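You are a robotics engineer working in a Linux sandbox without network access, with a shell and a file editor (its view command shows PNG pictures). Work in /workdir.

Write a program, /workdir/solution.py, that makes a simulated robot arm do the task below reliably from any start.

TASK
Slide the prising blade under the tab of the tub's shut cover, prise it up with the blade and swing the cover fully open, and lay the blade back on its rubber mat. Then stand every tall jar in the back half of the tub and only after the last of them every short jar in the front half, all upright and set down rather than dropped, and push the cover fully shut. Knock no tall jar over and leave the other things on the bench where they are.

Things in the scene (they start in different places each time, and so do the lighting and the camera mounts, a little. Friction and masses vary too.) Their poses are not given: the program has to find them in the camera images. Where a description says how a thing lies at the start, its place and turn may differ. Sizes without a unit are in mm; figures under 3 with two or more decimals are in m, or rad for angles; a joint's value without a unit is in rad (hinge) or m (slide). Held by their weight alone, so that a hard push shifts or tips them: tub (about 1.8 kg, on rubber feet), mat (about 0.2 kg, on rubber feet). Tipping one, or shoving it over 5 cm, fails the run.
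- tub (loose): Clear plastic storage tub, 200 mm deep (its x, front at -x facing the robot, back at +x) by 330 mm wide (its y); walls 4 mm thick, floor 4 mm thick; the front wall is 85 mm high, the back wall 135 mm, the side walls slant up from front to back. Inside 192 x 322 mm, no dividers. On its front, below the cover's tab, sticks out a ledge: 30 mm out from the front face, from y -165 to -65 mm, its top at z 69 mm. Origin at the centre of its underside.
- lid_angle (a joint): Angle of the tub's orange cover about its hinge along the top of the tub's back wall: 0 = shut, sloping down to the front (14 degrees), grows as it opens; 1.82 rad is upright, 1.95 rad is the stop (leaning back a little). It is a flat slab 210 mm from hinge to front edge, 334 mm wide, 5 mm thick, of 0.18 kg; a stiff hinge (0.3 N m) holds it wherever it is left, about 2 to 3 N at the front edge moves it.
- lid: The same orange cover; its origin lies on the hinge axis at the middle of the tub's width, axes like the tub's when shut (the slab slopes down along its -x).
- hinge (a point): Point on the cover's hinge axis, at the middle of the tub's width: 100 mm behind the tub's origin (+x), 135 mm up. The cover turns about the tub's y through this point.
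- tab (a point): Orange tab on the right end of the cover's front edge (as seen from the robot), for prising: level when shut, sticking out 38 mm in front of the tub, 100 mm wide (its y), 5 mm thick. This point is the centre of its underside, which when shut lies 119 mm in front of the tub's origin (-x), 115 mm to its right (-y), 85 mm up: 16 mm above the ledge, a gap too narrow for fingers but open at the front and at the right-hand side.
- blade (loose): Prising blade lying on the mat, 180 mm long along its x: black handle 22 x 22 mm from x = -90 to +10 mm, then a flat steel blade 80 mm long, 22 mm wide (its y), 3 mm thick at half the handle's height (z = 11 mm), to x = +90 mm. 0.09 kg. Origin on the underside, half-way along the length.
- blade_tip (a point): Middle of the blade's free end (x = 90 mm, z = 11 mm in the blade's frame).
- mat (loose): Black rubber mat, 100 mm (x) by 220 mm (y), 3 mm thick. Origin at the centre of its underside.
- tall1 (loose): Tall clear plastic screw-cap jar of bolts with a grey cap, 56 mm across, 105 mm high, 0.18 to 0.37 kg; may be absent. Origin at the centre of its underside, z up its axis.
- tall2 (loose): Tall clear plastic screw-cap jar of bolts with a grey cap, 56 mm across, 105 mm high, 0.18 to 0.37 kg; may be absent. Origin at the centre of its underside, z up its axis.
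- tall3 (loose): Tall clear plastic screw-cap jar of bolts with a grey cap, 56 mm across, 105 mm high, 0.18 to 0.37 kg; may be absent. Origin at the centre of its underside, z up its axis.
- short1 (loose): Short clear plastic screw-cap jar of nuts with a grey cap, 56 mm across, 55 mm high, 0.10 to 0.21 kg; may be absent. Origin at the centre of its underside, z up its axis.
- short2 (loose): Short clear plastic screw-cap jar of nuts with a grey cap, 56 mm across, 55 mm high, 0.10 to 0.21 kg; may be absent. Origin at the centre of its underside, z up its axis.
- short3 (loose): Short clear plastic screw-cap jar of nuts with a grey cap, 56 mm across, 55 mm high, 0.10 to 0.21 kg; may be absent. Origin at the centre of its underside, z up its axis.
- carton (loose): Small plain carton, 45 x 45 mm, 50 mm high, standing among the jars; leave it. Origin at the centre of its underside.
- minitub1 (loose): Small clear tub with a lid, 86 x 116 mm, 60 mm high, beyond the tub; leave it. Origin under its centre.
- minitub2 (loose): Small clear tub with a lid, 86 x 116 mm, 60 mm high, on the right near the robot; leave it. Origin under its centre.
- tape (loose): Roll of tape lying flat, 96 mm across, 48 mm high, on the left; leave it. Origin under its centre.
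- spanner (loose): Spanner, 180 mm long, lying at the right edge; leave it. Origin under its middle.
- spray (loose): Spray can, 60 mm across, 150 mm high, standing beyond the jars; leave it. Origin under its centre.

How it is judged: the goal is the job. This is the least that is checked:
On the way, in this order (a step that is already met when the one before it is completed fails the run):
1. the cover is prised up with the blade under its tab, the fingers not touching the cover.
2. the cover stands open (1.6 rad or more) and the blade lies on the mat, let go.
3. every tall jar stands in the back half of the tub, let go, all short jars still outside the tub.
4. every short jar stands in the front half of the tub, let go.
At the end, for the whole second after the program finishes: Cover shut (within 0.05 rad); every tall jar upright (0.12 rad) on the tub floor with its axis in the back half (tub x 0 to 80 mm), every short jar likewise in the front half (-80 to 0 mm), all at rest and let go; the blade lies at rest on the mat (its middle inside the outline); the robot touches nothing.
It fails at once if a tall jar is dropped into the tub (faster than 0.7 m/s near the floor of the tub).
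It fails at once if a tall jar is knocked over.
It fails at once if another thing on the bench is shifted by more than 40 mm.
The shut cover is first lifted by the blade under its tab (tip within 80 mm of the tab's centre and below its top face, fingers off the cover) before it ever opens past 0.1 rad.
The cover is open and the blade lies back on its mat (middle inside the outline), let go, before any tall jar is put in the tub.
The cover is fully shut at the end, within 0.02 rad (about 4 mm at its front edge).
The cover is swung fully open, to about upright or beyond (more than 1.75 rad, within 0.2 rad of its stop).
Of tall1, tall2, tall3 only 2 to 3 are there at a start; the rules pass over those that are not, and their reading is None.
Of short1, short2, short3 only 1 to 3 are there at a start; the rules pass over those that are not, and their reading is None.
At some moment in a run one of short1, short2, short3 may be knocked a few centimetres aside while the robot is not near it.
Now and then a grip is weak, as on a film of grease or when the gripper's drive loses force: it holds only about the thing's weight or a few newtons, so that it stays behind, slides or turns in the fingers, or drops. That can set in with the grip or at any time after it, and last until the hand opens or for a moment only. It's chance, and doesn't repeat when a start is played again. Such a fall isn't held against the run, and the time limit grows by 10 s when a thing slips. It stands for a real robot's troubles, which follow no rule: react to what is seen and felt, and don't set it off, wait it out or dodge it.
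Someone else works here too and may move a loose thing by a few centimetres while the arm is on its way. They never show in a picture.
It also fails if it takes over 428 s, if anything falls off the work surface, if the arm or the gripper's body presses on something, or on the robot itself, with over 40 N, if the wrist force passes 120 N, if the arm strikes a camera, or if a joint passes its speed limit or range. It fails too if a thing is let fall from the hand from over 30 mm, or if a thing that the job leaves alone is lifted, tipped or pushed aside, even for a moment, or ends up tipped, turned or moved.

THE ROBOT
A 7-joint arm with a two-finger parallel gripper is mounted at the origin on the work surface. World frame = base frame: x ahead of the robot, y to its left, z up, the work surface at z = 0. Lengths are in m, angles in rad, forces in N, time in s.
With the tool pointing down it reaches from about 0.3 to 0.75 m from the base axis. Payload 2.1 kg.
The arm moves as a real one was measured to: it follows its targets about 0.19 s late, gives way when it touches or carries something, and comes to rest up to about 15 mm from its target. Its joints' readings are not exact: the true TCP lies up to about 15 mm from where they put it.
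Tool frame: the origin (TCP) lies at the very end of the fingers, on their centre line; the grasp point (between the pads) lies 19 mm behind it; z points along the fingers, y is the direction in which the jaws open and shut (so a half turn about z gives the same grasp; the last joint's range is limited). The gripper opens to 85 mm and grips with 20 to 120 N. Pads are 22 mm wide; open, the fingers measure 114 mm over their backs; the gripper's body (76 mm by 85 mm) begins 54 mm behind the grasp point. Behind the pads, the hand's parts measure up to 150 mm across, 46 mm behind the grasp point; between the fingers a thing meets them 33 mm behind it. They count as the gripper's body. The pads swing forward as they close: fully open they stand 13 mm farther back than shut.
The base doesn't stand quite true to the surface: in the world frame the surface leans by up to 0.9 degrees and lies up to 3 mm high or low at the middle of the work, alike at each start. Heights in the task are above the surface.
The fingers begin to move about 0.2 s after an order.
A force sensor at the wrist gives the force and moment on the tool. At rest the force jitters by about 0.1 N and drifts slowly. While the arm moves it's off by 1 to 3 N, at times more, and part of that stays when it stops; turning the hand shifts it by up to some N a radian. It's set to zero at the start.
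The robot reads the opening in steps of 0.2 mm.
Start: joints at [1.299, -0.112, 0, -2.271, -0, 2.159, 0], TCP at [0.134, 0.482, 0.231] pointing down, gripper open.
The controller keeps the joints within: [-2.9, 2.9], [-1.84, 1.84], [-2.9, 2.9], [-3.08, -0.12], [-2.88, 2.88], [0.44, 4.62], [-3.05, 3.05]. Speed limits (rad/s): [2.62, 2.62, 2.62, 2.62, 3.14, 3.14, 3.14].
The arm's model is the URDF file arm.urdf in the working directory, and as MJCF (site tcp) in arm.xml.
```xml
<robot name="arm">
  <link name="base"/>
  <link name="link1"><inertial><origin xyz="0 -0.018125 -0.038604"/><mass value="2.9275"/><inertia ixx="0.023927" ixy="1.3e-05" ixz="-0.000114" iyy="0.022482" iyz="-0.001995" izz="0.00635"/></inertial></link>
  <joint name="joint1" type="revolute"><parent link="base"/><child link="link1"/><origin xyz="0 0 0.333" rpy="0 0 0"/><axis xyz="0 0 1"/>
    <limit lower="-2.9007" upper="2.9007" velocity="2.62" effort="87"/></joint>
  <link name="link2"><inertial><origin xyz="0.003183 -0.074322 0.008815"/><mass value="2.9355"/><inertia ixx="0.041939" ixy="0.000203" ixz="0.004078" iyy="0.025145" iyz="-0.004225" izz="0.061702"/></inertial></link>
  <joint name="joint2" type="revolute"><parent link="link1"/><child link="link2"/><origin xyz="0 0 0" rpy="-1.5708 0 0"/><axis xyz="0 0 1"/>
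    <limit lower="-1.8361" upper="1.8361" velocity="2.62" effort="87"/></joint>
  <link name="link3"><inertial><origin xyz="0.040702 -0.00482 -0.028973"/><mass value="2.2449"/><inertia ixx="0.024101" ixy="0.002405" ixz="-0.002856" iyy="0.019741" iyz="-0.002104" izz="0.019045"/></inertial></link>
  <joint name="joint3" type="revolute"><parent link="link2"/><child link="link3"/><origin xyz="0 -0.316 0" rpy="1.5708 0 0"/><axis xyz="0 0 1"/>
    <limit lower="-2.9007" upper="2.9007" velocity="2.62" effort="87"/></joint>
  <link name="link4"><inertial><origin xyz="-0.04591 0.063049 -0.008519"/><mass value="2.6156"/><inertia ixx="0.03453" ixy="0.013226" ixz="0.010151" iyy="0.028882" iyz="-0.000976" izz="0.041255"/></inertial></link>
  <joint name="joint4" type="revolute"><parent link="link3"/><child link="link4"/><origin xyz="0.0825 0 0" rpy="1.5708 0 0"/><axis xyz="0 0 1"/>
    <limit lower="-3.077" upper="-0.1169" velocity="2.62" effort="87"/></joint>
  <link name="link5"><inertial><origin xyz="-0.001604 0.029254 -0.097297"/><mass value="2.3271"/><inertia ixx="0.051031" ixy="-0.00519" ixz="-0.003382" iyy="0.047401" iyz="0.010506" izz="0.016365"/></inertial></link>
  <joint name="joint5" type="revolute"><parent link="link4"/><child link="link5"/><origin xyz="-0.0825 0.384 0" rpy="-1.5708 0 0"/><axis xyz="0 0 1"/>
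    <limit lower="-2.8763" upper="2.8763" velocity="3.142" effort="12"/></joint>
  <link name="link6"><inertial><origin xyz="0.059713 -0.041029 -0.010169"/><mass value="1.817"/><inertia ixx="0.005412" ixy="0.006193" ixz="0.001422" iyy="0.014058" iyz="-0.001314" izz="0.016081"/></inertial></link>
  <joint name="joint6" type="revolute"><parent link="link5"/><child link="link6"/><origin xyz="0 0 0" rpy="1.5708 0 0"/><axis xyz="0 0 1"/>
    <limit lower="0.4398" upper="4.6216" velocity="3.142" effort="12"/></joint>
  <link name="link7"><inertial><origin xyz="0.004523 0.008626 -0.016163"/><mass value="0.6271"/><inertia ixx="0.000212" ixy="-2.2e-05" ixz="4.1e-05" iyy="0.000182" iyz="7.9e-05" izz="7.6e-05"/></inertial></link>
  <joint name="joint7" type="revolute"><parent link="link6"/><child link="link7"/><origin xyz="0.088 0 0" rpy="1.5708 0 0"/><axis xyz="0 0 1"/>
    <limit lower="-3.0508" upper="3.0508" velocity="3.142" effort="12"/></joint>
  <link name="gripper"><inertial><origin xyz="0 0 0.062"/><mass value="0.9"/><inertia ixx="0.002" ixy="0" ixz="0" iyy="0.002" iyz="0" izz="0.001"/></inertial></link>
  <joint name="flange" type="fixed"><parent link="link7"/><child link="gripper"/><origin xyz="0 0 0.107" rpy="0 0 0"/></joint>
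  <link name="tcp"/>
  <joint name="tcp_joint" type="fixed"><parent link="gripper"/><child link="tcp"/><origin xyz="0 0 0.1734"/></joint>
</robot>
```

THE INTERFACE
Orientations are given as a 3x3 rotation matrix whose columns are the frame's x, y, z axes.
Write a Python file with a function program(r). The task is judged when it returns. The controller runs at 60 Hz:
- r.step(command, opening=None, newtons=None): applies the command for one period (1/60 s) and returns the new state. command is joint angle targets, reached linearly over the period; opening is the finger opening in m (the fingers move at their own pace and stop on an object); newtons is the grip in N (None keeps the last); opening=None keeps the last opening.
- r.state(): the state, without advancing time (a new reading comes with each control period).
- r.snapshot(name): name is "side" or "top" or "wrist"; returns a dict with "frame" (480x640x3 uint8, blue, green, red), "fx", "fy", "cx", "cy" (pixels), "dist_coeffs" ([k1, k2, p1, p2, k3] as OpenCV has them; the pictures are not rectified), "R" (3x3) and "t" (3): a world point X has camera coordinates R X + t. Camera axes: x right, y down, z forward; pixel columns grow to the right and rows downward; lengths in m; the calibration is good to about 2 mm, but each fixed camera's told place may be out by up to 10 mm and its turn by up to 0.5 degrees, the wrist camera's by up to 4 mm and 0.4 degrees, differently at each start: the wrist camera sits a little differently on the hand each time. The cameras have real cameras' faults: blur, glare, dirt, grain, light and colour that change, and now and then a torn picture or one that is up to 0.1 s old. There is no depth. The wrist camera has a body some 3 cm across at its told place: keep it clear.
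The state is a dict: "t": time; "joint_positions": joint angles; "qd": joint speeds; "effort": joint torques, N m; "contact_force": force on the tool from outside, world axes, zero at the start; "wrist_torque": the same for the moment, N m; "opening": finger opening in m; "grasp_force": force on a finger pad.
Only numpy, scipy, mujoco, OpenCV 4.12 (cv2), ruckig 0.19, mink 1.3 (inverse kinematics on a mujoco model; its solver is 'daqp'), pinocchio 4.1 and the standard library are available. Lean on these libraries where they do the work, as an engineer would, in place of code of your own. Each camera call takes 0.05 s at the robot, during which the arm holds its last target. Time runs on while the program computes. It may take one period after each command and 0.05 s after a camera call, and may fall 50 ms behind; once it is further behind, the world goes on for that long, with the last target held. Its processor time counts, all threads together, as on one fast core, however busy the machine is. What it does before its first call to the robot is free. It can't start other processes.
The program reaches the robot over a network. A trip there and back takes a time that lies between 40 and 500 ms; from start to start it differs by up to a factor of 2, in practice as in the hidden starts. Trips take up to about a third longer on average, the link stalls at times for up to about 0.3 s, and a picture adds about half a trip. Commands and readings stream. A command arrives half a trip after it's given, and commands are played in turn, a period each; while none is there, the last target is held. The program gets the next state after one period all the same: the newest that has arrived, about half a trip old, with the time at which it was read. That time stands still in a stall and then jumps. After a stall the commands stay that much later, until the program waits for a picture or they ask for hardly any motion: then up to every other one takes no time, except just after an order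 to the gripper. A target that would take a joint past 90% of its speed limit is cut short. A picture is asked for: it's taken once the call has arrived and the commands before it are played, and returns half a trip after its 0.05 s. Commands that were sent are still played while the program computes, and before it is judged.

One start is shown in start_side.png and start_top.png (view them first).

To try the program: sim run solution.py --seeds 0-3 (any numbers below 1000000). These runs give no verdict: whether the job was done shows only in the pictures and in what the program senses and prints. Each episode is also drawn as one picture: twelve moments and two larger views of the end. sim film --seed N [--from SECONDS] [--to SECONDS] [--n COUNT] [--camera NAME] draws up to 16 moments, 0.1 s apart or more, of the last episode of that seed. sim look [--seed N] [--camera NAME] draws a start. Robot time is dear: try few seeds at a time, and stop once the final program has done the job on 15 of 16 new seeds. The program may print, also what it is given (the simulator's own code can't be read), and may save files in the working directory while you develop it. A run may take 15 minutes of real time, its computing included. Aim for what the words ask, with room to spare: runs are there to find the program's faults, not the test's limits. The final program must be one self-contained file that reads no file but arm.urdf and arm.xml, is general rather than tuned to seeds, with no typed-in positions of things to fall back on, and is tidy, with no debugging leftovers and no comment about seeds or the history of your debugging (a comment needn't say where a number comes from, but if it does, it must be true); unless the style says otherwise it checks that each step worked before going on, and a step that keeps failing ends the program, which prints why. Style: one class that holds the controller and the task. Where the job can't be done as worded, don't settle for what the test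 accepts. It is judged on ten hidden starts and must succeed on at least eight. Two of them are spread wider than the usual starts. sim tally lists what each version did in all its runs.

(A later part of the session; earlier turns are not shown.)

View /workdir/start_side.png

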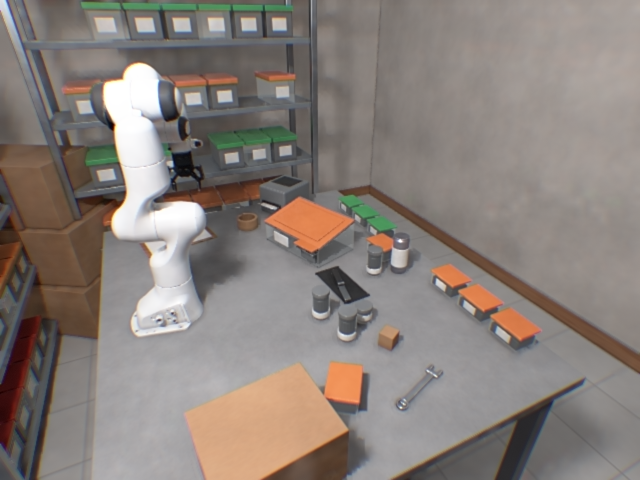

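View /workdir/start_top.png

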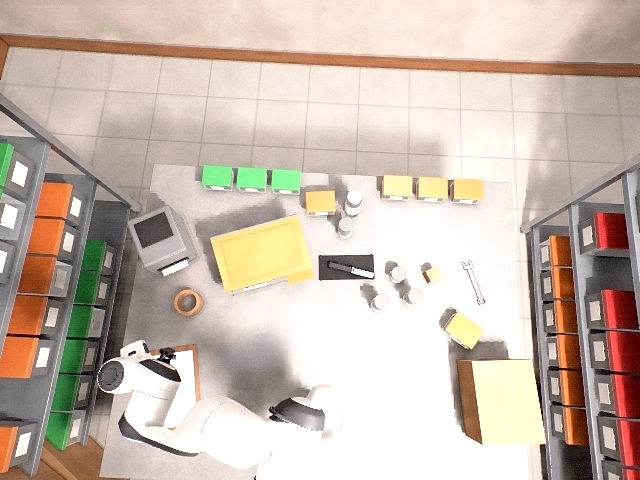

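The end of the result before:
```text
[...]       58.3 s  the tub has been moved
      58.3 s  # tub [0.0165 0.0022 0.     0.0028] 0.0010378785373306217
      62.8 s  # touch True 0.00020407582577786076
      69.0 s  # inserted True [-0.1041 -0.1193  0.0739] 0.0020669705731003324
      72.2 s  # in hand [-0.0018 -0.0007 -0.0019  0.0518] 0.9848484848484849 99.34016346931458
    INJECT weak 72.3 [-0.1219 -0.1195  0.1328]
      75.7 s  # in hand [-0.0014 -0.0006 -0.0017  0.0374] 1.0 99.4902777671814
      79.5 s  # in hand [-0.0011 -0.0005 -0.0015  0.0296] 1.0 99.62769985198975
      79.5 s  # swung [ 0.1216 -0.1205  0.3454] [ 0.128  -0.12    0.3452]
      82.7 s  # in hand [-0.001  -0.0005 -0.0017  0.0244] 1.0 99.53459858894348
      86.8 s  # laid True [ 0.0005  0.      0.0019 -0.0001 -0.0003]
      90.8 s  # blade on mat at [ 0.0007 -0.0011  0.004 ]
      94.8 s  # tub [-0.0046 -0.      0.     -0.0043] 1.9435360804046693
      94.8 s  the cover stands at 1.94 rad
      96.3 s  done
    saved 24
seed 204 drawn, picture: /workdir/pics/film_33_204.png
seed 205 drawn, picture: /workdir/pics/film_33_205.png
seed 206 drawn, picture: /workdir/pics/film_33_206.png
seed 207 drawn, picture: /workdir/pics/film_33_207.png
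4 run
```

```bash
cd /workdir/dev && cat > t11.py <<'E'
from off import *
T,V,P=replay(24)
g=T.blade_grasp(T.blade); print(g,T.tub,T.mat)
for c in T.caps: print(c.centre, hand_clearance(g,.038,CAP_EDGES[:,0]+c.centre))
print('clutter',hand_clearance(g,.038,T.clutter)); T2=T.caps; T.caps=[]; T.clutter=np.zeros((0,3)); print('tub',hand_clearance(g,.038,T.obstacles(g)))
cv2.imwrite('../pics/m.png',np.hstack([cv2.resize(draw(V[i],[]),(640,480)) for i in (10,12,13)]))
E
python t11.py
```

View /workdir/pics/m.png

```text
[ 0.5863 -0.0944  0.0063  1.5798  0.    ] [0.4725 0.292  0.     0.3919] [ 0.559  -0.087   0.     -0.0718]
[ 0.8085 -0.0964  0.1524] 0.03
[ 0.6818 -0.0817  0.105 ] -0.0024215103878303668
[ 0.5979 -0.3256  0.105 ] 0.03
[ 0.6599 -0.1803  0.055 ] 0.02796225727181447
[ 0.2717 -0.3407  0.105 ] 0.03
[ 0.4077 -0.4457  0.055 ] 0.03
clutter 0.03
tub 0.03
```

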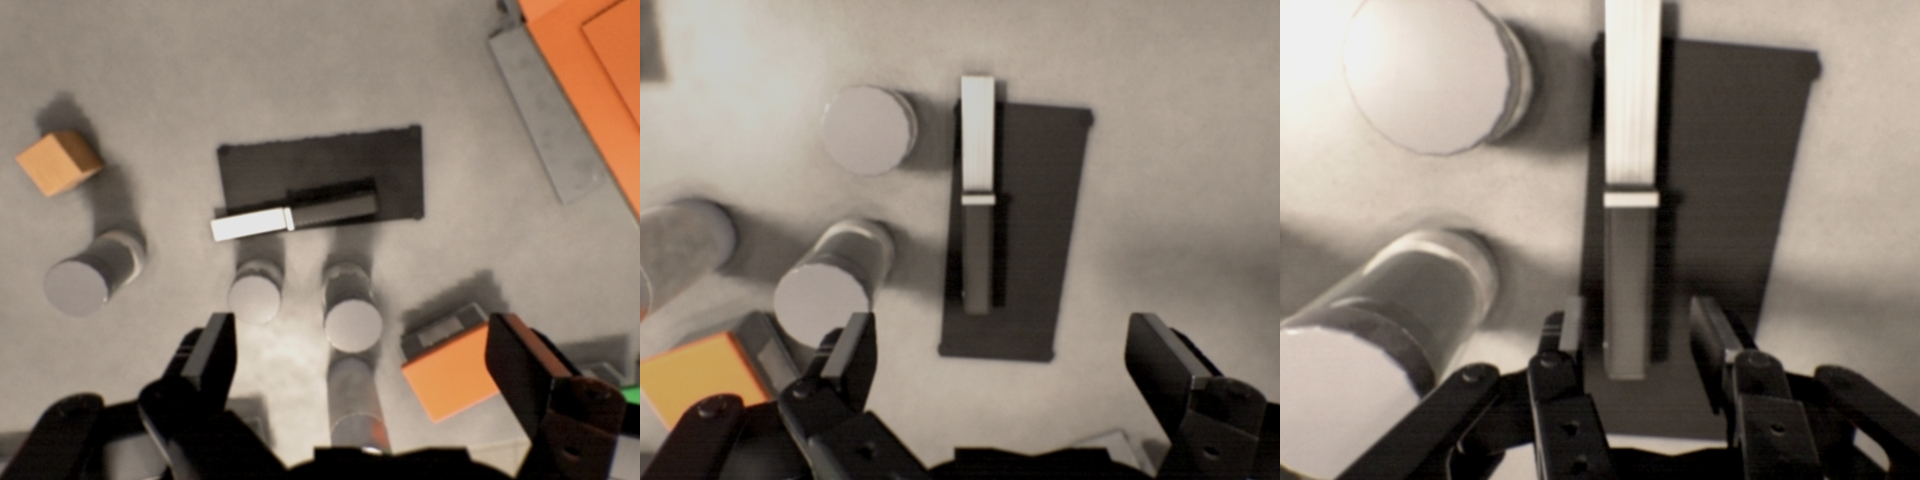

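```bash
cd /workdir && python - <<'E'
s=open('solution.py').read()
def rep(a,b,n=1):
    global s
    assert s.count(a)==1,a
    s=s.replace(a,b)
a=s.index("        grasp = self.blade_grasp(self.blade)\n        obstacles"); b=s.index("        self.move((at_height(grasp, 0.13), 0.2)")
s=s[:a]+'''        def merit(way):
            opening, aside = way
            pose = self.blade_grasp(shifted(aside))
            return min(hand_clearance(pose, opening, self.obstacles(pose)), 0.010) + 0.05 * opening - 0.3 * abs(aside)

        def shifted(aside):
            return np.r_[placed(self.blade, (0, aside, 0)), self.blade[3]]

        # Next to a tall thing the hand comes down off centre, and the closing fingers draw the blade over.
        self.opening, aside = max([(0.054, 0), (0.046, 0), (0.038, 0)]
                                  + [(0.038 + 2 * y, side * y) for y in (0.008, 0.014, 0.020) for side in (1, -1)], key=merit)
        grasp = self.blade_grasp(shifted(aside))
        self.say(f"# blade {self.blade} {self.opening} {aside} clearance {hand_clearance(grasp, self.opening, self.obstacles(grasp))}")
'''+s[b:]
rep("""        self.weight = 0.9
""","""        self.blade, self.weight = shifted(aside), BLADE_WEIGHT
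""")
rep("JAR_WEIGHT = {TALL: 2.7, SHORT: 1.5}\n","JAR_WEIGHT = {TALL: 2.7, SHORT: 1.5}\nBLADE_WEIGHT = 0.9\n")
rep("                self.newtons = LIGHT_GRIP\n","                self.grip(0.010, LIGHT_GRIP)\n")
open('solution.py','w').write(s)
E
sed -i "s/k\['newtons'\]=20; s.over=T.opening>.03/s.over=T.opening>.03; k.update({} if s.over else dict(newtons=20,opening=.012))/" dev/bdrop.py
(cat solution.py dev/rec.py dev/bdrop.py; echo "MODE='weak'") > dev/run.py; sim run dev/run.py --seeds 206-207 | grep -v -e '# at' -e '# close' -e '# caps' -e '# mat'
```

```text
seed 206: ran (86.94 s, 6.1 s of it while the program computed)
  peaks (forces smoothed over 0.04 s; joint_speed as a share of its limit): {'wrist_N': 7.85, 'joint_speed': 0.45}; upsets: ['short1 knocked at 60.5 s']
  printed:
      24.5 s  found 3 tall and 1 short jars
      30.3 s  # blade [ 0.5322 -0.1011  0.0039  4.8543] 0.054 0 clearance 0.03
      40.4 s  # in hand [-0.0006  0.0001 -0.0006  0.0074] 1.0 100.06148099899292
      45.6 s  # in hand [-0.0024  0.0001 -0.0014  0.0674] 1.0 99.82782125473022
      45.6 s  # tub [ 0.0013  0.0011  0.     -0.0008] 0
      50.0 s  # touch True 0.0015729214863152846
      56.4 s  # inserted True [-0.1049 -0.1195  0.0736] 0.0013336212317586194
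      59.9 s  # in hand [-0.0023  0.0001 -0.0019  0.0525] 0.9696969696969697 99.5029091835022
    INJECT weak 61.5 [-0.0989 -0.1203  0.2159]
      63.6 s  # in hand [-0.0025  0.0002 -0.0014  0.0625] 0.9848484848484849 99.68836069107056
      67.7 s  # in hand [-0.0025  0.0001 -0.0021  0.0506] 0.9393939393939394 99.90185379981995
      67.7 s  # swung [ 0.1225 -0.1202  0.3453] [ 0.128  -0.12    0.3452]
      71.1 s  # in hand [-0.0021  0.0003 -0.0012  0.0565] 0.8636363636363636 99.81579065322876
      75.4 s  # laid True [ 0.0007 -0.0001  0.0022 -0.0002 -0.    ]
      79.7 s  # blade on mat at [ 0.     -0.0015  0.004 ]
      83.8 s  # tub [-0.0028 -0.0004  0.      0.0017] 1.950981078176342
      83.8 s  the cover stands at 1.95 rad
      85.3 s  done
    saved 25
seed 207: ran (98.41 s, 6.52 s of it while the program computed)
  peaks (forces smoothed over 0.04 s; joint_speed as a share of its limit): {'wrist_N': 6.47, 'joint_speed': 0.45}; upsets: ['short3 knocked at 49.2 s', 'tub was moved 16 mm at 52.7 s']
  printed:
      22.8 s  found 3 tall and 2 short jars
      28.9 s  # blade [ 0.5865 -0.1244  0.0035  4.7267] 0.066 -0.014 clearance 0.011873936693028206
      38.2 s  # in hand [ 0.0002 -0.0002 -0.0007 -0.0048] 1.0 101.27347469329834
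      43.1 s  # in hand [-0.002  -0.0011 -0.0026  0.0463] 0.8484848484848485 101.09187483787537
      43.1 s  # tub [ 0.0001  0.0014  0.     -0.0005] 0.0007798208622345307
      47.4 s  # touch True 0.0007706273217315818
      54.0 s  # inserted False [-0.0962 -0.1202  0.0768] 0.011712961076266334
      55.9 s  the blade did not go under the tab
      58.6 s  # in hand [-0.0021 -0.0011 -0.0024  0.0523] 0.9090909090909091 101.10226035118103
      58.6 s  the tub has been moved
      58.6 s  # tub [0.0165 0.0021 0.     0.0029] 0.0016433576055658997
      63.0 s  # touch True 0.0007608107597637526
      69.5 s  # inserted True [-0.1042 -0.1192  0.0737] 0.0020537357507444953
      72.7 s  # in hand [-0.0019 -0.001  -0.0019  0.0579] 0.9848484848484849 100.87061405181885
    INJECT weak 73.7 [-0.1161 -0.1199  0.1612]
      76.1 s  # in hand [-0.0015 -0.0008 -0.002   0.0389] 0.9978540593927557 101.0161542892456
      80.0 s  # in hand [-0.0013 -0.0008 -0.0019  0.0302] 1.0 101.12493753433228
      80.0 s  # swung [ 0.1216 -0.1207  0.3455] [ 0.128  -0.12    0.3452]
      83.2 s  # in hand [-0.0011 -0.0007 -0.0019  0.0242] 1.0 101.09760046005249
      87.3 s  # laid True [ 0.0006  0.      0.0024  0.     -0.0004]
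      91.3 s  # blade on mat at [ 0.0007 -0.0013  0.0041]
      95.4 s  # tub [-0.0046  0.0001  0.     -0.0051] 1.9423639285973717
      95.4 s  the cover stands at 1.94 rad
      96.9 s  done
    saved 26
seed 206 drawn, picture: /workdir/pics/film_35_206.png
seed 207 drawn, picture: /workdir/pics/film_35_207.png
2 run
```

```bash
cd /workdir && python - <<'E'
s=open('solution.py').read()
s=s.replace("                self.grip(0.010, LIGHT_GRIP)\n","").replace("LIGHT_GRIP, FIRM_GRIP = 20, 100","FIRM_GRIP = 100").replace("for p in arc], stop=self.feeler(UP, 15)","for p in arc], stop=self.feeler(UP, 20)")
open('solution.py','w').write(s)
E
(cat solution.py dev/rec.py dev/bdrop.py; echo "MODE='drop'") > dev/run.py; sim run dev/run.py --seeds 208-211 | grep -v -e '# at' -e '# close' -e '# caps' -e '# mat'
```

```text
seed 208: ran (100.79 s, 10.38 s of it while the program computed)
  peaks (forces smoothed over 0.04 s; joint_speed as a share of its limit): {'wrist_N': 8.19, 'joint_speed': 0.45}; upsets: ['short1 knocked at 33.5 s']
  printed:
      24.0 s  found 3 tall and 3 short jars
      31.3 s  # blade [ 0.4654 -0.0956  0.0034  1.8373] 0.054 0 clearance 0.03
      41.2 s  # in hand [ 0.0002  0.0001 -0.0013 -0.0011] 0.9848484848484849 99.86067295074463
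      44.8 s  # in hand [-0.0011 -0.0005 -0.0006  0.0619] 0.9696969696969697 99.82306122779846
      44.8 s  # tub [ 0.0016  0.0009  0.     -0.0078] 0.0013735617288870693
      49.2 s  # touch True 0.0008658399485318158
      55.5 s  # inserted True [-0.1054 -0.119   0.0736] 0.0016806920150981841
    INJECT drop 58.0 [-0.1219 -0.1197  0.1329]
      58.9 s  # in hand [ 0.0016  0.0018  0.0012 -0.0486] 0.5015521771980055 0.0
      58.9 s  the blade has slipped
      58.9 s  # swung [-0.1153 -0.1206  0.1415] [ 0.128  -0.12    0.3452]
      60.0 s  the blade has dropped
      74.8 s  # blade on mat at [-0.1299  0.1219  0.002 ]
      78.7 s  # tub [-0.0042 -0.0014  0.      0.0041] 0.2335253641587761
      78.7 s  the cover stands at 0.23 rad
      82.6 s  # blade [0.3212 0.0452 0.002  2.3422] 0.054 0 clearance 0.03
      92.3 s  # in hand [-0.0002  0.0004 -0.0022  0.0315] 1.0 99.88666892051697
      95.4 s  # in hand [-0.0009 -0.0001 -0.0014  0.0722] 0.9545454545454546 99.806889295578
      95.4 s  # tub [ 0.0022  0.0013  0.     -0.0053] 0.2321765776898687
    Traceback (most recent call last):
      File "/workdir/dev/run.py", line 1376, in program
        try: T.run()
             ~~~~~^^
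      File "/workdir/dev/run.py", line 1352, in run
        self.open_cover()
        ~~~~~~~~~~~~~~~^^
      File "/workdir/dev/run.py", line 1072, in open_cover
        tried = self.prise()
      File "/workdir/dev/run.py", line 1403, in _prise
        return _pr(s)
      File "/workdir/dev/run.py", line 1016, in prise
        if self.slide_under(under, slant):
           ~~~~~~~~~~~~~~~~^^^^^^^^^^^^^^
      File "/workdir/dev/run.py", line 979, in slide_under
        legs = [(self.blade_pose(under, slant), 0.035)] + [(self.blade_pose(under + (0.016, 0, 0), slant), CREEP)] * shut
                                                          ~~~~~~~~~~~~~~~~~~~~~~~~~~~~~~~~~~~~~~~~~~~~~~~~~~~~~~~~~^~~~~~
    TypeError: can't multiply sequence by non-int of type 'numpy.bool'
    
    saved 29
seed 209: ran (79.97 s, 6.29 s of it while the program computed)
  peaks (forces smoothed over 0.04 s; joint_speed as a share of its limit): {'wrist_N': 6.75, 'joint_speed': 0.45}
  printed:
      22.6 s  found 2 tall and 2 short jars
      28.7 s  # blade [ 0.5118 -0.1822  0.0032  5.0214] 0.054 0 clearance 0.03
      37.8 s  # in hand [ 0.0007 -0.0002  0.     -0.008 ] 1.0 99.88390803337097
      43.0 s  # in hand [-0.0015 -0.0013 -0.0023  0.0359] 1.0 99.65077042579651
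      43.0 s  # tub [ 0.0016  0.0011  0.     -0.0007] 0.0004531618855516168
      47.3 s  # touch True 0.000662968231814276
      53.3 s  # inserted True [-0.1055 -0.1195  0.0742] 0.0006673952268000383
      56.4 s  # in hand [-0.0019 -0.001  -0.0021  0.0578] 0.8636363636363636 99.34925436973572
      59.8 s  # in hand [-0.0007 -0.0007 -0.0012  0.0251] 0.9393939393939394 99.58876490592957
      63.6 s  # in hand [-0.0008 -0.0008 -0.0011  0.0314] 0.8939393939393939 99.74021673202515
      63.6 s  # swung [ 0.1217 -0.1205  0.3448] [ 0.128  -0.12    0.3452]
      66.8 s  # in hand [-0.0007 -0.0008 -0.0019  0.019 ] 1.0 99.69301700592041
    INJECT drop 68.0 [-0.1349 -0.2446  0.1561]
      73.0 s  # blade on mat at [0.0094 0.0036 0.004 ]
      77.0 s  # tub [-0.0033  0.0022  0.      0.0024] 1.9320126642500217
      77.0 s  the cover stands at 1.93 rad
      78.4 s  done
    saved 28
seed 210: ran (73.2 s, 8.69 s of it while the program computed)
  peaks (forces smoothed over 0.04 s; joint_speed as a share of its limit): {'wrist_N': 6.11, 'joint_speed': 0.45}; upsets: ['short2 knocked at 45.2 s']
  printed:
      22.1 s  found 3 tall and 2 short jars
      28.2 s  # blade [ 0.5261 -0.1602  0.0032  4.8966] 0.054 0 clearance 0.03
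      36.9 s  # in hand [-0.0003 -0.     -0.0016  0.0013] 1.0 100.05490064620972
      41.9 s  # in hand [-0.0016 -0.0006 -0.0018  0.0463] 0.9090909090909091 99.8084557056427
      41.9 s  # tub [ 0.0019  0.0008  0.     -0.0051] 0.00019548660183815695
      46.1 s  # touch True 0.000701544297346049
    INJECT drop 48.3 [-0.1623 -0.1197  0.0975]
      52.5 s  # inserted False [-0.0963 -0.1201  0.0768] 0.010806958573929187
      54.4 s  the blade did not go under the tab
      57.2 s  # in hand [ 0.0002  0.0003 -0.0005  0.0141] 0.2054034579883922 0.0
      57.2 s  the blade has slipped
      57.2 s  the blade has dropped
      70.8 s  # blade on mat at [-0.2271  0.1757  0.0023]
      70.8 s  # blade [0.2919 0.0396 0.0023 1.1081] 0.054 0 clearance 0.03
      71.7 s  stopped: the way to [ 0.279  0.013  0.13  -2.034  0.   ] is out of reach
    saved 27
seed 211: ran (131.17 s, 9.84 s of it while the program computed)
  peaks (forces smoothed over 0.04 s; joint_speed as a share of its limit): {'wrist_N': 7.97, 'joint_speed': 0.45}; upsets: ['short3 knocked at 30.0 s']
  printed:
      24.6 s  found 2 tall and 2 short jars
      30.6 s  # blade [ 0.5029 -0.0896  0.0032  5.3387] 0.054 0 clearance 0.03
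      40.5 s  # in hand [-0.0002 -0.0011 -0.0005  0.0008] 0.9545454545454546 99.62679505348206
      45.9 s  # in hand [-0.0014 -0.001  -0.0022  0.0179] 0.9393939393939394 99.34596419334412
      45.9 s  # tub [ 0.0011  0.0002  0.     -0.0102] 0.0005117030974812633
      50.5 s  # touch True 0.0003209456463795224
    INJECT drop 51.9 [-0.1548 -0.1194  0.1049]
      57.4 s  # inserted False [-0.0963 -0.12    0.0769] 0.009926972057389516
      59.3 s  the blade did not go under the tab
      62.4 s  # in hand [ 0.0016  0.0011  0.0002 -0.0014] 0.2792629184144916 0.0
      62.4 s  the blade has slipped
      62.4 s  the blade has dropped
      76.8 s  # blade on mat at [-0.0658  0.0353  0.003 ]
      76.8 s  # blade [ 0.4147 -0.0317  0.003   0.5971] 0.054 0 clearance 0.03
      86.7 s  # in hand [-0.0009  0.0007 -0.0007  0.0367] 0.9848484848484849 99.56953167915344
      90.2 s  # in hand [-0.0023  0.0006 -0.0027  0.06  ] 0.9848484848484849 99.27750706672668
      90.2 s  # tub [ 0.0002 -0.0001  0.     -0.0015] 0.0002150397100246192
      94.8 s  # touch True 0.0034259864227235426
     101.1 s  # inserted True [-0.1036 -0.1197  0.0749] 0.002566407681853844
     104.5 s  # in hand [-0.0018  0.0005 -0.002   0.0605] 0.9545454545454546 99.05405759811401
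     108.3 s  # in hand [-0.0019  0.0007 -0.002   0.0566] 0.9848484848484849 99.32911992073059
     112.4 s  # in hand [-0.0022  0.0005 -0.0023  0.0605] 0.9848484848484849 99.4711446762085
     112.4 s  # swung [ 0.1227 -0.1193  0.3448] [ 0.128  -0.12    0.3452]
     115.6 s  # in hand [-0.0022  0.0007 -0.002   0.069 ] 0.9393939393939394 99.28489565849304
     119.8 s  # laid True [ 0.0008  0.0001  0.0049 -0.0026  0.    ]
     124.1 s  # blade on mat at [ 0.0002 -0.0006  0.0038]
     128.1 s  # tub [-0.0047  0.0005  0.      0.0109] 1.9571663306693634
     128.1 s  the cover stands at 1.96 rad
     129.6 s  done
    saved 30
seed 208 drawn, picture: /workdir/pics/film_39_208.png
seed 209 drawn, picture: /workdir/pics/film_39_209.png
seed 210 drawn, picture: /workdir/pics/film_39_210.png
seed 211 drawn, picture: /workdir/pics/film_39_211.png
4 run
```

```bash
cd /workdir && python - <<'E'
s=open('solution.py').read()
a="""        legs = [(self.blade_pose(under, slant), 0.035)] + [(self.blade_pose(under + (0.016, 0, 0), slant), CREEP)] * shut
"""
assert a in s
s=s.replace(a,"""        legs = [(self.blade_pose(under, slant), 0.035)]
        if shut:
            legs.append((self.blade_pose(under + (0.016, 0, 0), slant), CREEP))
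""")
s=s.replace("    parts += [(-0.120, 0.060, -1, 0.011, -0.003)] * with_blade\n","    if with_blade:\n        parts.append((-0.120, 0.060, -1, 0.011, -0.003))\n")
open('solution.py','w').write(s)
s=open('dev/bdrop.py').read()
s=s.replace("if MODE=='weak': s.armed=_rng.uniform(.1,7)","s.armed={208:2.2,209:4.8,210:7.8}[min((208,209,210),key=lambda k:abs(s.blade0-{208:-.0956,209:-.1822,210:-.1602}[k]))]").replace("if MODE=='drop': s.armed=_rng.uniform(1,32)","s.blade0=getattr(s,'blade0',s.blade[1])")
open('dev/bdrop.py','w').write(s)
E
(cat solution.py dev/rec.py dev/bdrop.py; echo "MODE='drop'") > dev/run.py; sim run dev/run.py --seeds 208-210 | grep -v -e '# at' -e '# close' -e '# caps' -e '# mat'
```

```text
seed 208: ran (131.24 s, 11.35 s of it while the program computed)
  peaks (forces smoothed over 0.04 s; joint_speed as a share of its limit): {'wrist_N': 9.05, 'joint_speed': 0.45}; upsets: ['short1 knocked at 33.5 s']
  printed:
      24.0 s  found 3 tall and 3 short jars
      31.3 s  # blade [ 0.4654 -0.0956  0.0034  1.8371] 0.054 0 clearance 0.03
      41.1 s  # in hand [ 0.0003  0.0001 -0.0011  0.0005] 0.9848484848484849 99.8505449295044
      44.7 s  # in hand [-0.0011 -0.0005 -0.0008  0.062 ] 0.9393939393939394 99.81434226036072
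      44.7 s  # tub [ 0.0017  0.0009  0.     -0.0079] 0.001350654682677439
      49.2 s  # touch True 0.0008611180859254136
      55.4 s  # inserted True [-0.1054 -0.119   0.0735] 0.0016429625121590213
    INJECT drop 57.6 [-0.1219 -0.1197  0.1321]
      58.8 s  # in hand [ 0.0002  0.0006  0.0005 -0.0092] 0.333054629239169 0.0
      58.8 s  the blade has slipped
      58.8 s  # swung [-0.1153 -0.1206  0.1417] [ 0.128  -0.12    0.3452]
      59.9 s  the blade has dropped
      74.7 s  # blade on mat at [-0.126   0.1248  0.002 ]
      78.6 s  # tub [-0.0042 -0.0014  0.      0.0035] 0.23306816221247842
      78.6 s  the cover stands at 0.23 rad
      82.4 s  # blade [0.3248 0.0471 0.002  2.3223] 0.054 0 clearance 0.03
      92.2 s  # in hand [-0.0002 -0.     -0.0027  0.0186] 0.9848484848484849 100.07705569267273
      95.3 s  # in hand [-0.001  -0.0006 -0.0017  0.0626] 0.9090909090909091 99.93851065635681
      95.3 s  # tub [ 0.0019  0.0014  0.     -0.0014] 0.23161203266701968
     101.8 s  # inserted False [-0.1174 -0.1201  0.1012] -0.01028168120431408
     104.9 s  # in hand [-0.0005 -0.0001 -0.0018  0.0291] 0.9749111984715317 99.60614562034607
     108.5 s  # in hand [-0.0002 -0.     -0.0016  0.0209] 0.8939393939393939 99.80435371398926
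     112.4 s  # in hand [ 0.0001  0.0001 -0.0012  0.0129] 0.9848484848484849 99.93735194206238
     112.4 s  # swung [ 0.1222 -0.1208  0.3443] [ 0.128  -0.12    0.3452]
     115.6 s  # in hand [-0.0005 -0.0003 -0.0012  0.0537] 0.9696969696969697 99.89299893379211
     119.9 s  # laid True [ 0.0008 -0.0003  0.0036 -0.0006 -0.    ]
     124.1 s  # blade on mat at [-0.0005  0.0274  0.0033]
     128.2 s  # tub [-0.0021 -0.0023  0.      0.0069] 1.9673400640507623
     128.2 s  the cover stands at 1.97 rad
     129.6 s  done
    saved 32
seed 209: ran (130.37 s, 11.0 s of it while the program computed)
  peaks (forces smoothed over 0.04 s; joint_speed as a share of its limit): {'wrist_N': 10.21, 'joint_speed': 0.45}
  printed:
      22.6 s  found 2 tall and 2 short jars
      28.6 s  # blade [ 0.512  -0.182   0.0033  5.0215] 0.054 0 clearance 0.03
      37.7 s  # in hand [ 0.0009 -0.0002 -0.     -0.0066] 1.0 99.93868947029114
      42.8 s  # in hand [-0.0012 -0.0013 -0.0023  0.037 ] 0.9848484848484849 99.69102144241333
      42.8 s  # tub [ 0.0016  0.0011  0.     -0.0006] 0.00037809987137096926
      47.1 s  # touch True 0.0008051238084685608
      53.2 s  # inserted True [-0.1057 -0.1194  0.0741] 0.0005359200869168995
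      56.3 s  # in hand [-0.0015 -0.0009 -0.0021  0.0534] 0.8787878787878788 99.39015984535217
    INJECT drop 58.0 [-0.0944 -0.1203  0.2268]
      59.7 s  # in hand [-0.0005  0.0006  0.0005 -0.0107] 0.1490067568692294 0.0
      59.7 s  the blade has slipped
      59.7 s  # swung [-0.0437 -0.1212  0.2912] [ 0.128  -0.12    0.3452]
      60.8 s  the blade has dropped
      75.1 s  # blade on mat at [-0.1281  0.1383  0.0024]
      79.9 s  # tub [-0.0014 -0.0023  0.     -0.0044] 0.9238721924163811
      79.9 s  the cover stands at 0.92 rad
      85.0 s  # blade [ 0.3598 -0.0179  0.0022  0.355 ] 0.054 0 clearance 0.03
      94.2 s  # in hand [ 0.0002 -0.001  -0.0022  0.0343] 1.0 99.98970866203308
      97.6 s  # in hand [ 0.     -0.0013 -0.0028  0.025 ] 1.0 99.8785150051117
     103.9 s  # inserted False [-0.0894 -0.1199  0.2473] 0.016788686891304666
     106.5 s  # in hand [-0.     -0.0013 -0.0023  0.0384] 0.9393939393939394 99.64828491210938
     109.2 s  # in hand [-0.0004 -0.0012 -0.0027  0.0455] 0.8484848484848485 99.66127395629883
     112.3 s  # in hand [ 0.     -0.0012 -0.0022  0.0357] 0.8939393939393939 99.7961962223053
     112.3 s  # swung [ 0.1225 -0.1198  0.3457] [ 0.128  -0.12    0.3452]
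     115.4 s  # in hand [ 0.0001 -0.0012 -0.0028  0.0232] 1.0 99.87513542175293
     119.5 s  # laid True [ 0.0006 -0.0005  0.0037 -0.0005 -0.0002]
     123.4 s  # blade on mat at [0.0012 0.0002 0.0037]
     127.4 s  # tub [-0.0017  0.0043  0.      0.0077] 1.9324515069933212
     127.4 s  the cover stands at 1.93 rad
     128.8 s  done
    saved 31
seed 210: ran (141.44 s, 18.75 s of it while the program computed)
  peaks (forces smoothed over 0.04 s; joint_speed as a share of its limit): {'wrist_N': 6.21, 'joint_speed': 0.45}; upsets: ['short2 knocked at 45.2 s']
  printed:
      22.1 s  found 3 tall and 2 short jars
      28.2 s  # blade [ 0.526  -0.1602  0.0032  4.8982] 0.054 0 clearance 0.03
      36.9 s  # in hand [-0.0003 -0.0001 -0.0017 -0.0009] 1.0 100.0502622127533
      41.8 s  # in hand [-0.0011 -0.0005 -0.0015  0.04  ] 0.8181818181818182 99.79414343833923
      41.8 s  # tub [ 0.0018  0.0008  0.     -0.005 ] 0.00022005576828122098
      46.1 s  # touch True 0.0006092713324461346
      52.1 s  # inserted True [-0.1053 -0.1192  0.074 ] 0.001759030905580855
      55.1 s  # in hand [-0.0023 -0.0008 -0.0026  0.0596] 0.9393939393939394 99.50047731399536
      58.4 s  # in hand [-0.0021 -0.0008 -0.0022  0.0613] 0.9696969696969697 99.61294770240784
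    INJECT drop 59.9 [ 0.0172 -0.1202  0.3279]
      62.1 s  # in hand [-0.0015 -0.0008  0.0003 -0.0013] 0.1014234224955241 0.0
      62.1 s  the blade has slipped
      62.1 s  # swung [ 0.1274 -0.1212  0.347 ] [ 0.128  -0.12    0.3452]
      63.2 s  the blade has dropped
      75.6 s  # blade on mat at [-0.0911  0.116   0.0028]
      79.3 s  # tub [-0.0005 -0.0016  0.      0.0087] 1.621438112719287
      79.3 s  the cover stands at 1.62 rad
      82.6 s  # blade [ 0.42   -0.0135  0.0023  3.8372] 0.054 0 clearance 0.007006080947532774
      91.4 s  # in hand [ 0.0016 -0.0014 -0.0001 -0.0081] 0.8129129120797822 99.11178231239319
      95.4 s  # in hand [ 0.0006  0.0004 -0.0011 -0.0021] 0.5146143364183831 99.17000770568848
     101.6 s  # inserted False [ 0.027  -0.1202  0.3424] 0.13322110678950727
     103.7 s  # in hand [ 0.001  -0.0011 -0.0009 -0.0072] 0.4359636595754912 99.1289484500885
     103.7 s  the blade has slipped
     103.7 s  # swung [ 0.0423 -0.1203  0.3392] [ 0.128  -0.12    0.3452]
     106.8 s  # in hand [ 0.0006  0.0001 -0.0012  0.0012] 0.5128909024325284 98.98425221443176
     110.8 s  # laid True [ 0.0007 -0.0005  0.0043  0.0003 -0.    ]
     137.5 s  stopped: the blade cannot be found
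    saved 33
seed 208 drawn, picture: /workdir/pics/film_42_208.png
seed 209 drawn, picture: /workdir/pics/film_42_209.png
seed 210 drawn, picture: /workdir/pics/film_42_210.png
3 run
```

```bash
cd /workdir && python dev/pics.py 33 72 116
```

View /workdir/pics/m.png

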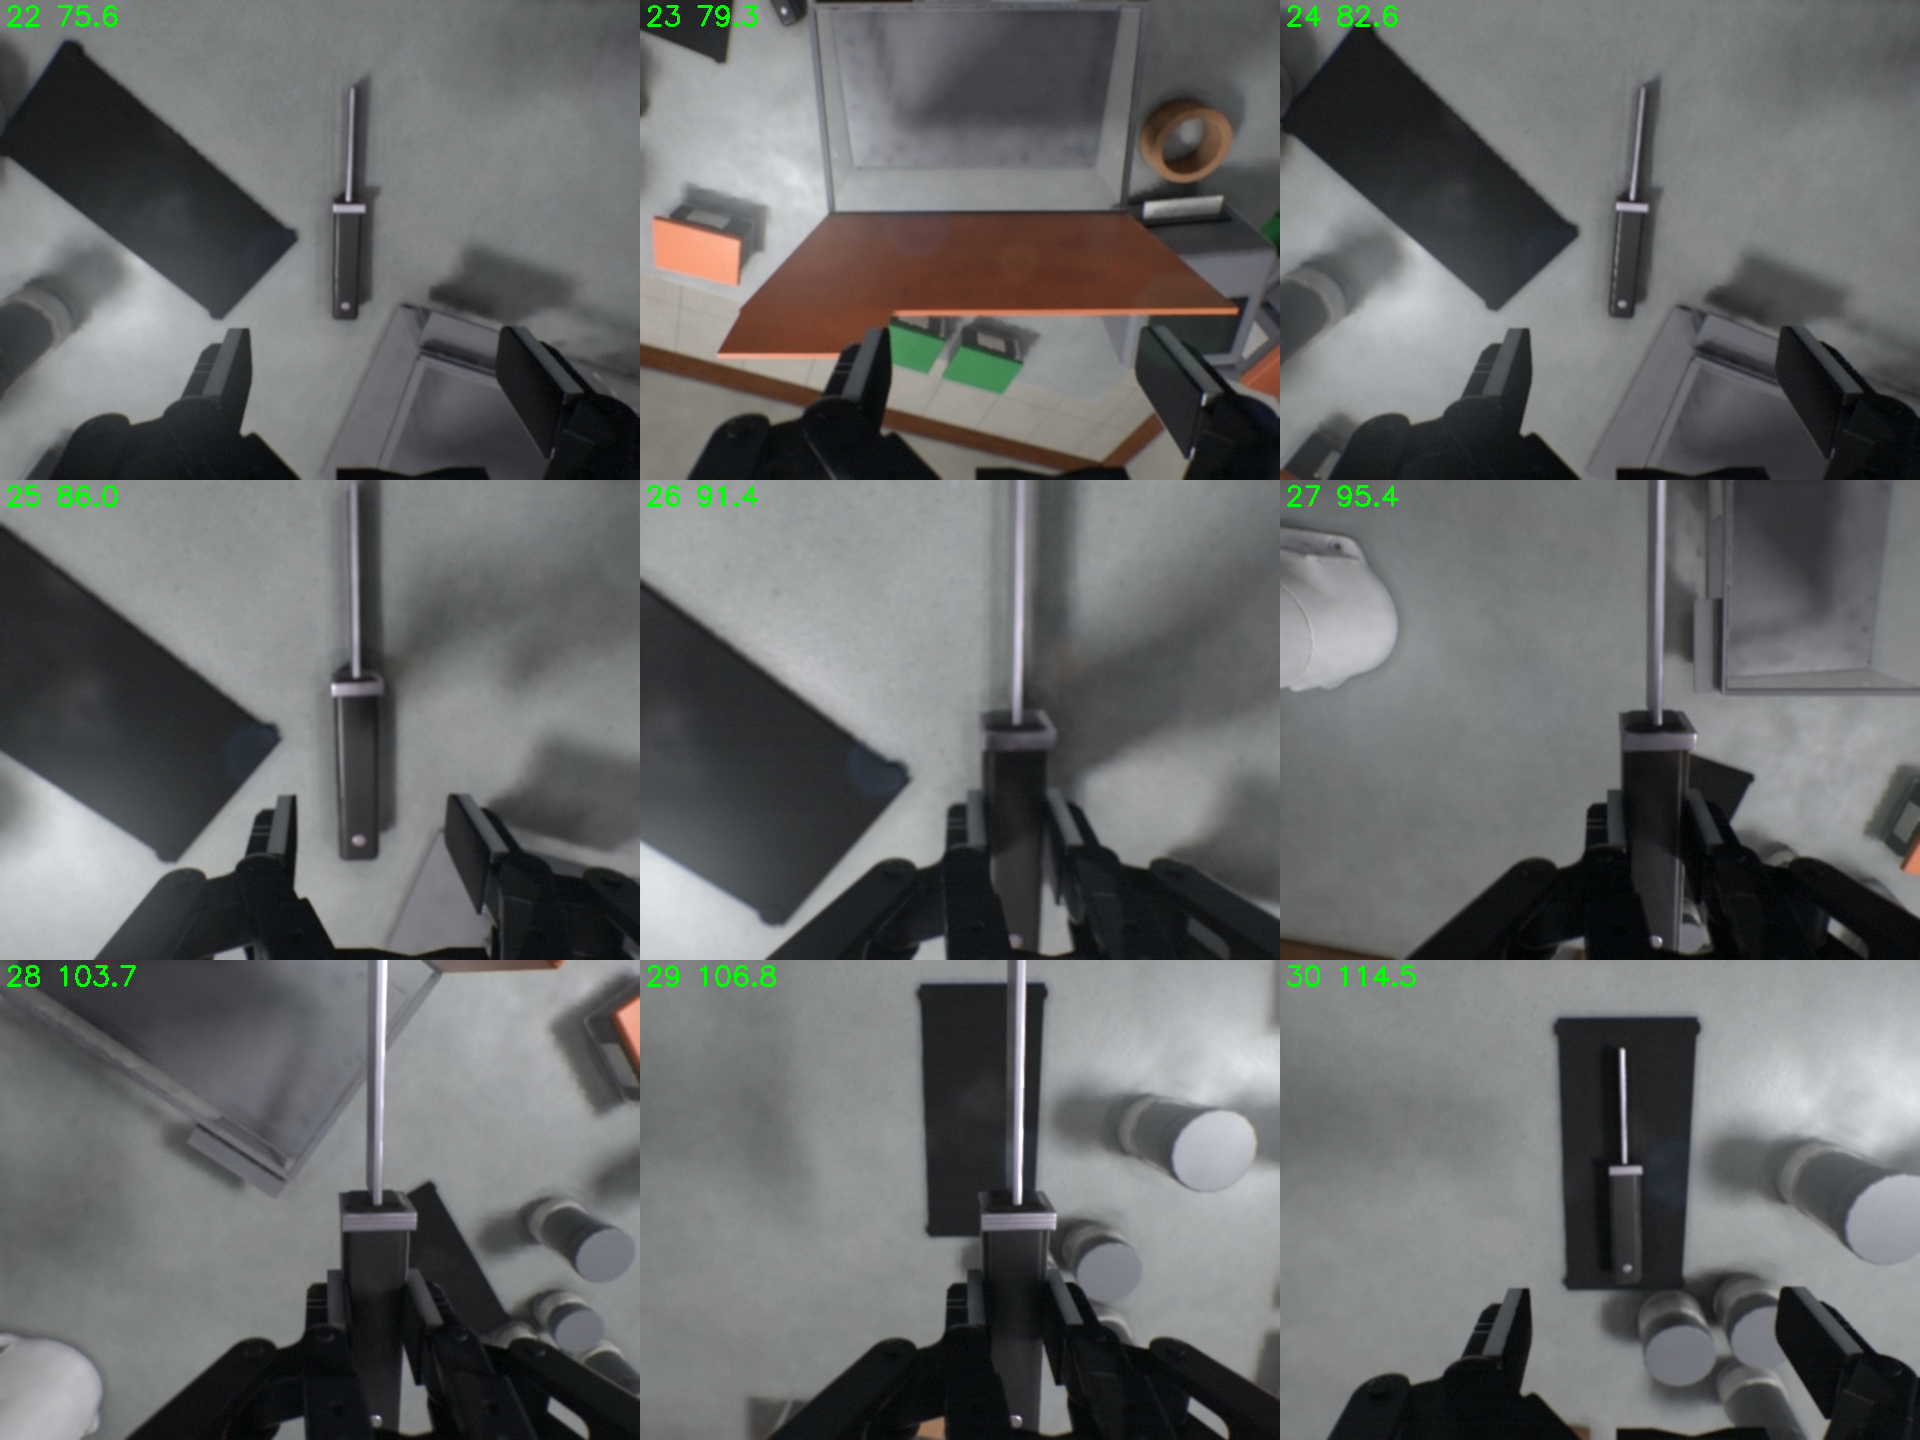

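```bash
cd /workdir && python - <<'E'
s=open('solution.py').read()
def rep(a,b,n=1):
    global s
    assert s.count(a)==n,(a,s.count(a))
    s=s.replace(a,b)
a=s.index("STEEL_CORNERS = "); b=s.index("COVER_CORNERS = ")
s=s[:a]+'''HANDLE_CORNERS = rectangle(0.0, -0.09, 0.011, 0.021)
FLAT_BLADE, BLADE_ON_EDGE = blade_shape(0.011, 0.0125), blade_shape(0.0015, 0.022)
'''+s[b:]
rep('''CAP_EDGES = ring''','''def blade_shape(half_width, top):
    """The blade's outlines from above, for steel of some width and height: whole, and as seen in the hand."""
    steel = rectangle(0.014, 0.09, half_width, top)
    sides = np.concatenate([edges(steel[:2], 0.0025), edges(steel[2:], 0.0025)])
    collar = np.concatenate([edges([(x, -0.01, 0.022), (x, 0.01, 0.022)], 0.0015) for x in (0.002, 0.008)])
    return SimpleNamespace(steel=steel, held=np.concatenate([sides[sides[:, 0, 0] < 0.065], collar]),
                           whole=np.concatenate([sides, edges(steel[1:3], 0.001), collar, edges(HANDLE_CORNERS, 0.005)]))


CAP_EDGES = ring''')
a=s.index("def find_blade"); b=s.index("def find_caps")
s=s[:a]+'''def find_blade(views, near, half):
    """The lying blade's pose, or None, and its shape: after a fall it may lie with the steel on edge."""
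    def score(yaw):
        contrast = sum(sign * correlate(light, area_kernel(grid, part, yaw))
                       for sign, part in ((1, shape.steel), (-1, HANDLE_CORNERS)))
        return outline_match(field, grid, shape.whole, yaw) + 0.5 * contrast

    grid = make_grid(near, half + 0.09, 0.002)
    field, light = (mosaic(views, grid, MAT_TOP + 0.015, measure) for measure in (sharp_edges, brightness))
    best = (0.5, None, FLAT_BLADE)
    for shape in (FLAT_BLADE, BLADE_ON_EDGE):
        start = at_height(best_pose(grid, np.arange(0, 2 * np.pi, 0.06), score), MAT_TOP)
        pose, support = fit_outline(views, lambda p, _: placed(p, shape.whole), start, (0.005, 0.005, 0.001, 0.05), (5, 3, 2))
        print('   DBG',round(support,2),pose)
        if support > best[0]:
            best = (support, pose, shape)
    return best[1:]


'''+s[b:]
rep("self.blade = find_blade(views, self.mat, 0.08, MAT_TOP)","self.blade, self.blade_shape = find_blade(views, self.mat, 0.08)")
rep("self.blade = find_blade(self.tour(stations), (self.mat + self.tub) / 2, 0.3, MAT_TOP)","self.blade, _ = find_blade(self.tour(stations), (self.mat + self.tub) / 2, 0.3)")
rep("self.blade = find_blade([view], known, 0.08, MAT_TOP)","self.blade, self.blade_shape = find_blade([view], known, 0.08)")
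rep("close = find_blade([self.look()], self.blade, 0.04, MAT_TOP)","close, _ = find_blade([self.look()], self.blade, 0.04)")
rep("HELD_EDGES","self.blade_shape.held")
rep("BLADE_EDGES[:, 0]","self.blade_shape.whole[:, 0]")
rep("        self.cover_angle = 0.0\n        self.caps,","        self.blade_shape = FLAT_BLADE\n        self.cover_angle = 0.0\n        self.caps,")
open('solution.py','w').write(s)
E
cd dev; cat > t12.py <<'E'
from off import *
for k in (13,14,15,16,19,24,31):
    print(k); T,V,P=replay(k); find_blade([V[12]],T.blade,.08); find_blade([V[13]],T.blade,.04)
print(33); T,V,P=replay(33)
find_blade(V[19:22],(T.mat+T.tub)/2,.3)
for i in (22,24,25): find_blade([V[i]],np.array([.42,-.0135]),.08)
find_blade([V[30]],T.mat,.08)
T.say=print
for sh in (FLAT_BLADE,BLADE_ON_EDGE):
  T.blade_shape=sh
  for i in (26,27,28,29): T.blade_is_firm(V[i])
E
python t12.py
```

```text
13
   DBG 0.88 [ 0.5344 -0.2366  0.0035  4.9837]
   DBG 0.47 [ 0.5299 -0.2375  0.0039  4.8673]
   DBG 0.99 [ 0.5345 -0.2374  0.0039  4.9766]
   DBG 0.65 [ 0.5383 -0.236   0.0031  5.0502]
   DBG 0.59 [ 0.5329 -0.2339  0.0038  4.9811]
   DBG 0.5 [ 0.5289 -0.2388  0.0029  4.9131]
14
   DBG 0.96 [ 0.5374 -0.1046  0.0044  1.7835]
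   DBG 0.6 [ 0.5419 -0.1038  0.0044  1.7041]
   DBG 0.93 [ 0.5371 -0.1042  0.0038  1.7878]
   DBG 0.55 [ 0.5342 -0.1052  0.0031  1.8711]
   DBG 0.84 [ 0.5375 -0.1046  0.003   1.788 ]
   DBG 0.53 [ 0.5283 -0.1067  0.0027  1.7964]
15
   DBG 0.88 [ 0.497  -0.1998  0.0039  4.3682]
   DBG 0.59 [ 0.5013 -0.2011  0.004   4.4306]
   DBG 0.88 [ 0.4957 -0.2005  0.0034  4.3897]
   DBG 0.63 [ 0.4909 -0.1982  0.0029  4.3021]
   DBG 0.54 [ 0.4975 -0.197   0.0027  4.3838]
   DBG 0.6 [ 0.4927 -0.1996  0.0031  4.3195]
16
   DBG 0.96 [ 0.4411 -0.0824  0.0033  1.5626]
   DBG 0.5 [ 0.4356 -0.0829  0.0029  1.6468]
   DBG 1.0 [ 0.4407 -0.0821  0.0042  1.5548]
   DBG 0.52 [ 0.4371 -0.0826  0.0031  1.636 ]
   DBG 0.88 [ 0.4408 -0.0823  0.0041  1.5529]
   DBG 0.43 [ 0.4368 -0.0826  0.0032  1.6342]
19
   DBG 0.94 [ 0.4099 -0.1422  0.0037  4.6524]
   DBG 0.53 [ 0.4143 -0.1422  0.0035  4.7452]
   DBG 0.97 [ 0.4097 -0.1423  0.0042  4.6501]
   DBG 0.53 [ 0.4135 -0.142   0.0032  4.7503]
   DBG 0.93 [ 0.409  -0.1423  0.0038  4.6551]
   DBG 0.42 [ 0.4124 -0.1423  0.0032  4.7388]
24
   DBG 0.9 [ 0.5866 -0.1244  0.0033  4.7214]
   DBG 0.58 [ 0.5902 -0.124   0.0031  4.7855]
   DBG 0.99 [ 0.5866 -0.1245  0.0035  4.7265]
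   DBG 0.58 [ 0.5842 -0.1242  0.0028  4.6726]
   DBG 0.88 [ 0.5866 -0.1182  0.0041  4.7292]
   DBG 0.5 [ 0.5826 -0.1244  0.0031  4.6653]
31
   DBG 0.84 [ 0.5115 -0.1816  0.0039  5.016 ]
   DBG 0.58 [ 0.516  -0.1802  0.0037  5.0724]
   DBG 0.89 [ 0.512  -0.182   0.0033  5.0215]
   DBG 0.69 [ 0.5097 -0.1824  0.0028  4.9933]
   DBG 0.66 [ 0.511  -0.1765  0.0038  5.0151]
   DBG 0.52 [ 0.5083 -0.1835  0.0029  4.9604]
33
   DBG 0.89 [ 0.5253 -0.1602  0.0031  4.8991]
   DBG 0.62 [ 0.5297 -0.1595  0.0038  4.9617]
   DBG 0.67 [ 0.4233 -0.0175  0.0016  3.8932]
   DBG 0.84 [ 0.4206 -0.0147  0.0028  3.8754]
   DBG 0.54 [ 0.4249 -0.0193  0.0028  3.9496]
   DBG 0.81 [ 0.4225 -0.0166  0.0028  3.8436]
   DBG 0.55 [ 0.425  -0.0191  0.0025  3.9463]
   DBG 0.77 [ 0.4225 -0.0166  0.0028  3.8452]
   DBG 0.37 [ 0.423  -0.0166  0.0029  4.0136]
   DBG 0.68 [ 0.4207 -0.0146  0.0028  3.8954]
   DBG 0.36 [ 0.484  -0.23    0.003   4.7577]
   DBG 0.98 [ 0.5146 -0.1373  0.0032  1.5979]
# in hand [ 0.0016 -0.0014 -0.0001 -0.0081] 0.8129129120797822 0.0
the blade has slipped
# in hand [ 0.0006  0.0004 -0.0011 -0.0021] 0.5146143364183831 0.0
the blade has slipped
# in hand [ 0.001  -0.0011 -0.0009 -0.0072] 0.4359636595754912 0.0
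the blade has slipped
# in hand [ 0.0006  0.0001 -0.0012  0.0012] 0.5128909024325284 0.0
the blade has slipped
# in hand [-0.0003 -0.0009 -0.0007  0.0423] 0.750647920550722 0.0
the blade has slipped
# in hand [-0.0006  0.0015 -0.0016  0.0302] 0.803030303030303 0.0
the blade has slipped
# in hand [-0.0011  0.0013 -0.0018  0.0453] 0.8787878787878788 0.0
the blade has slipped
# in hand [ 0.0004  0.0014 -0.0018  0.0021] 0.6515151515151515 0.0
the blade has slipped
```

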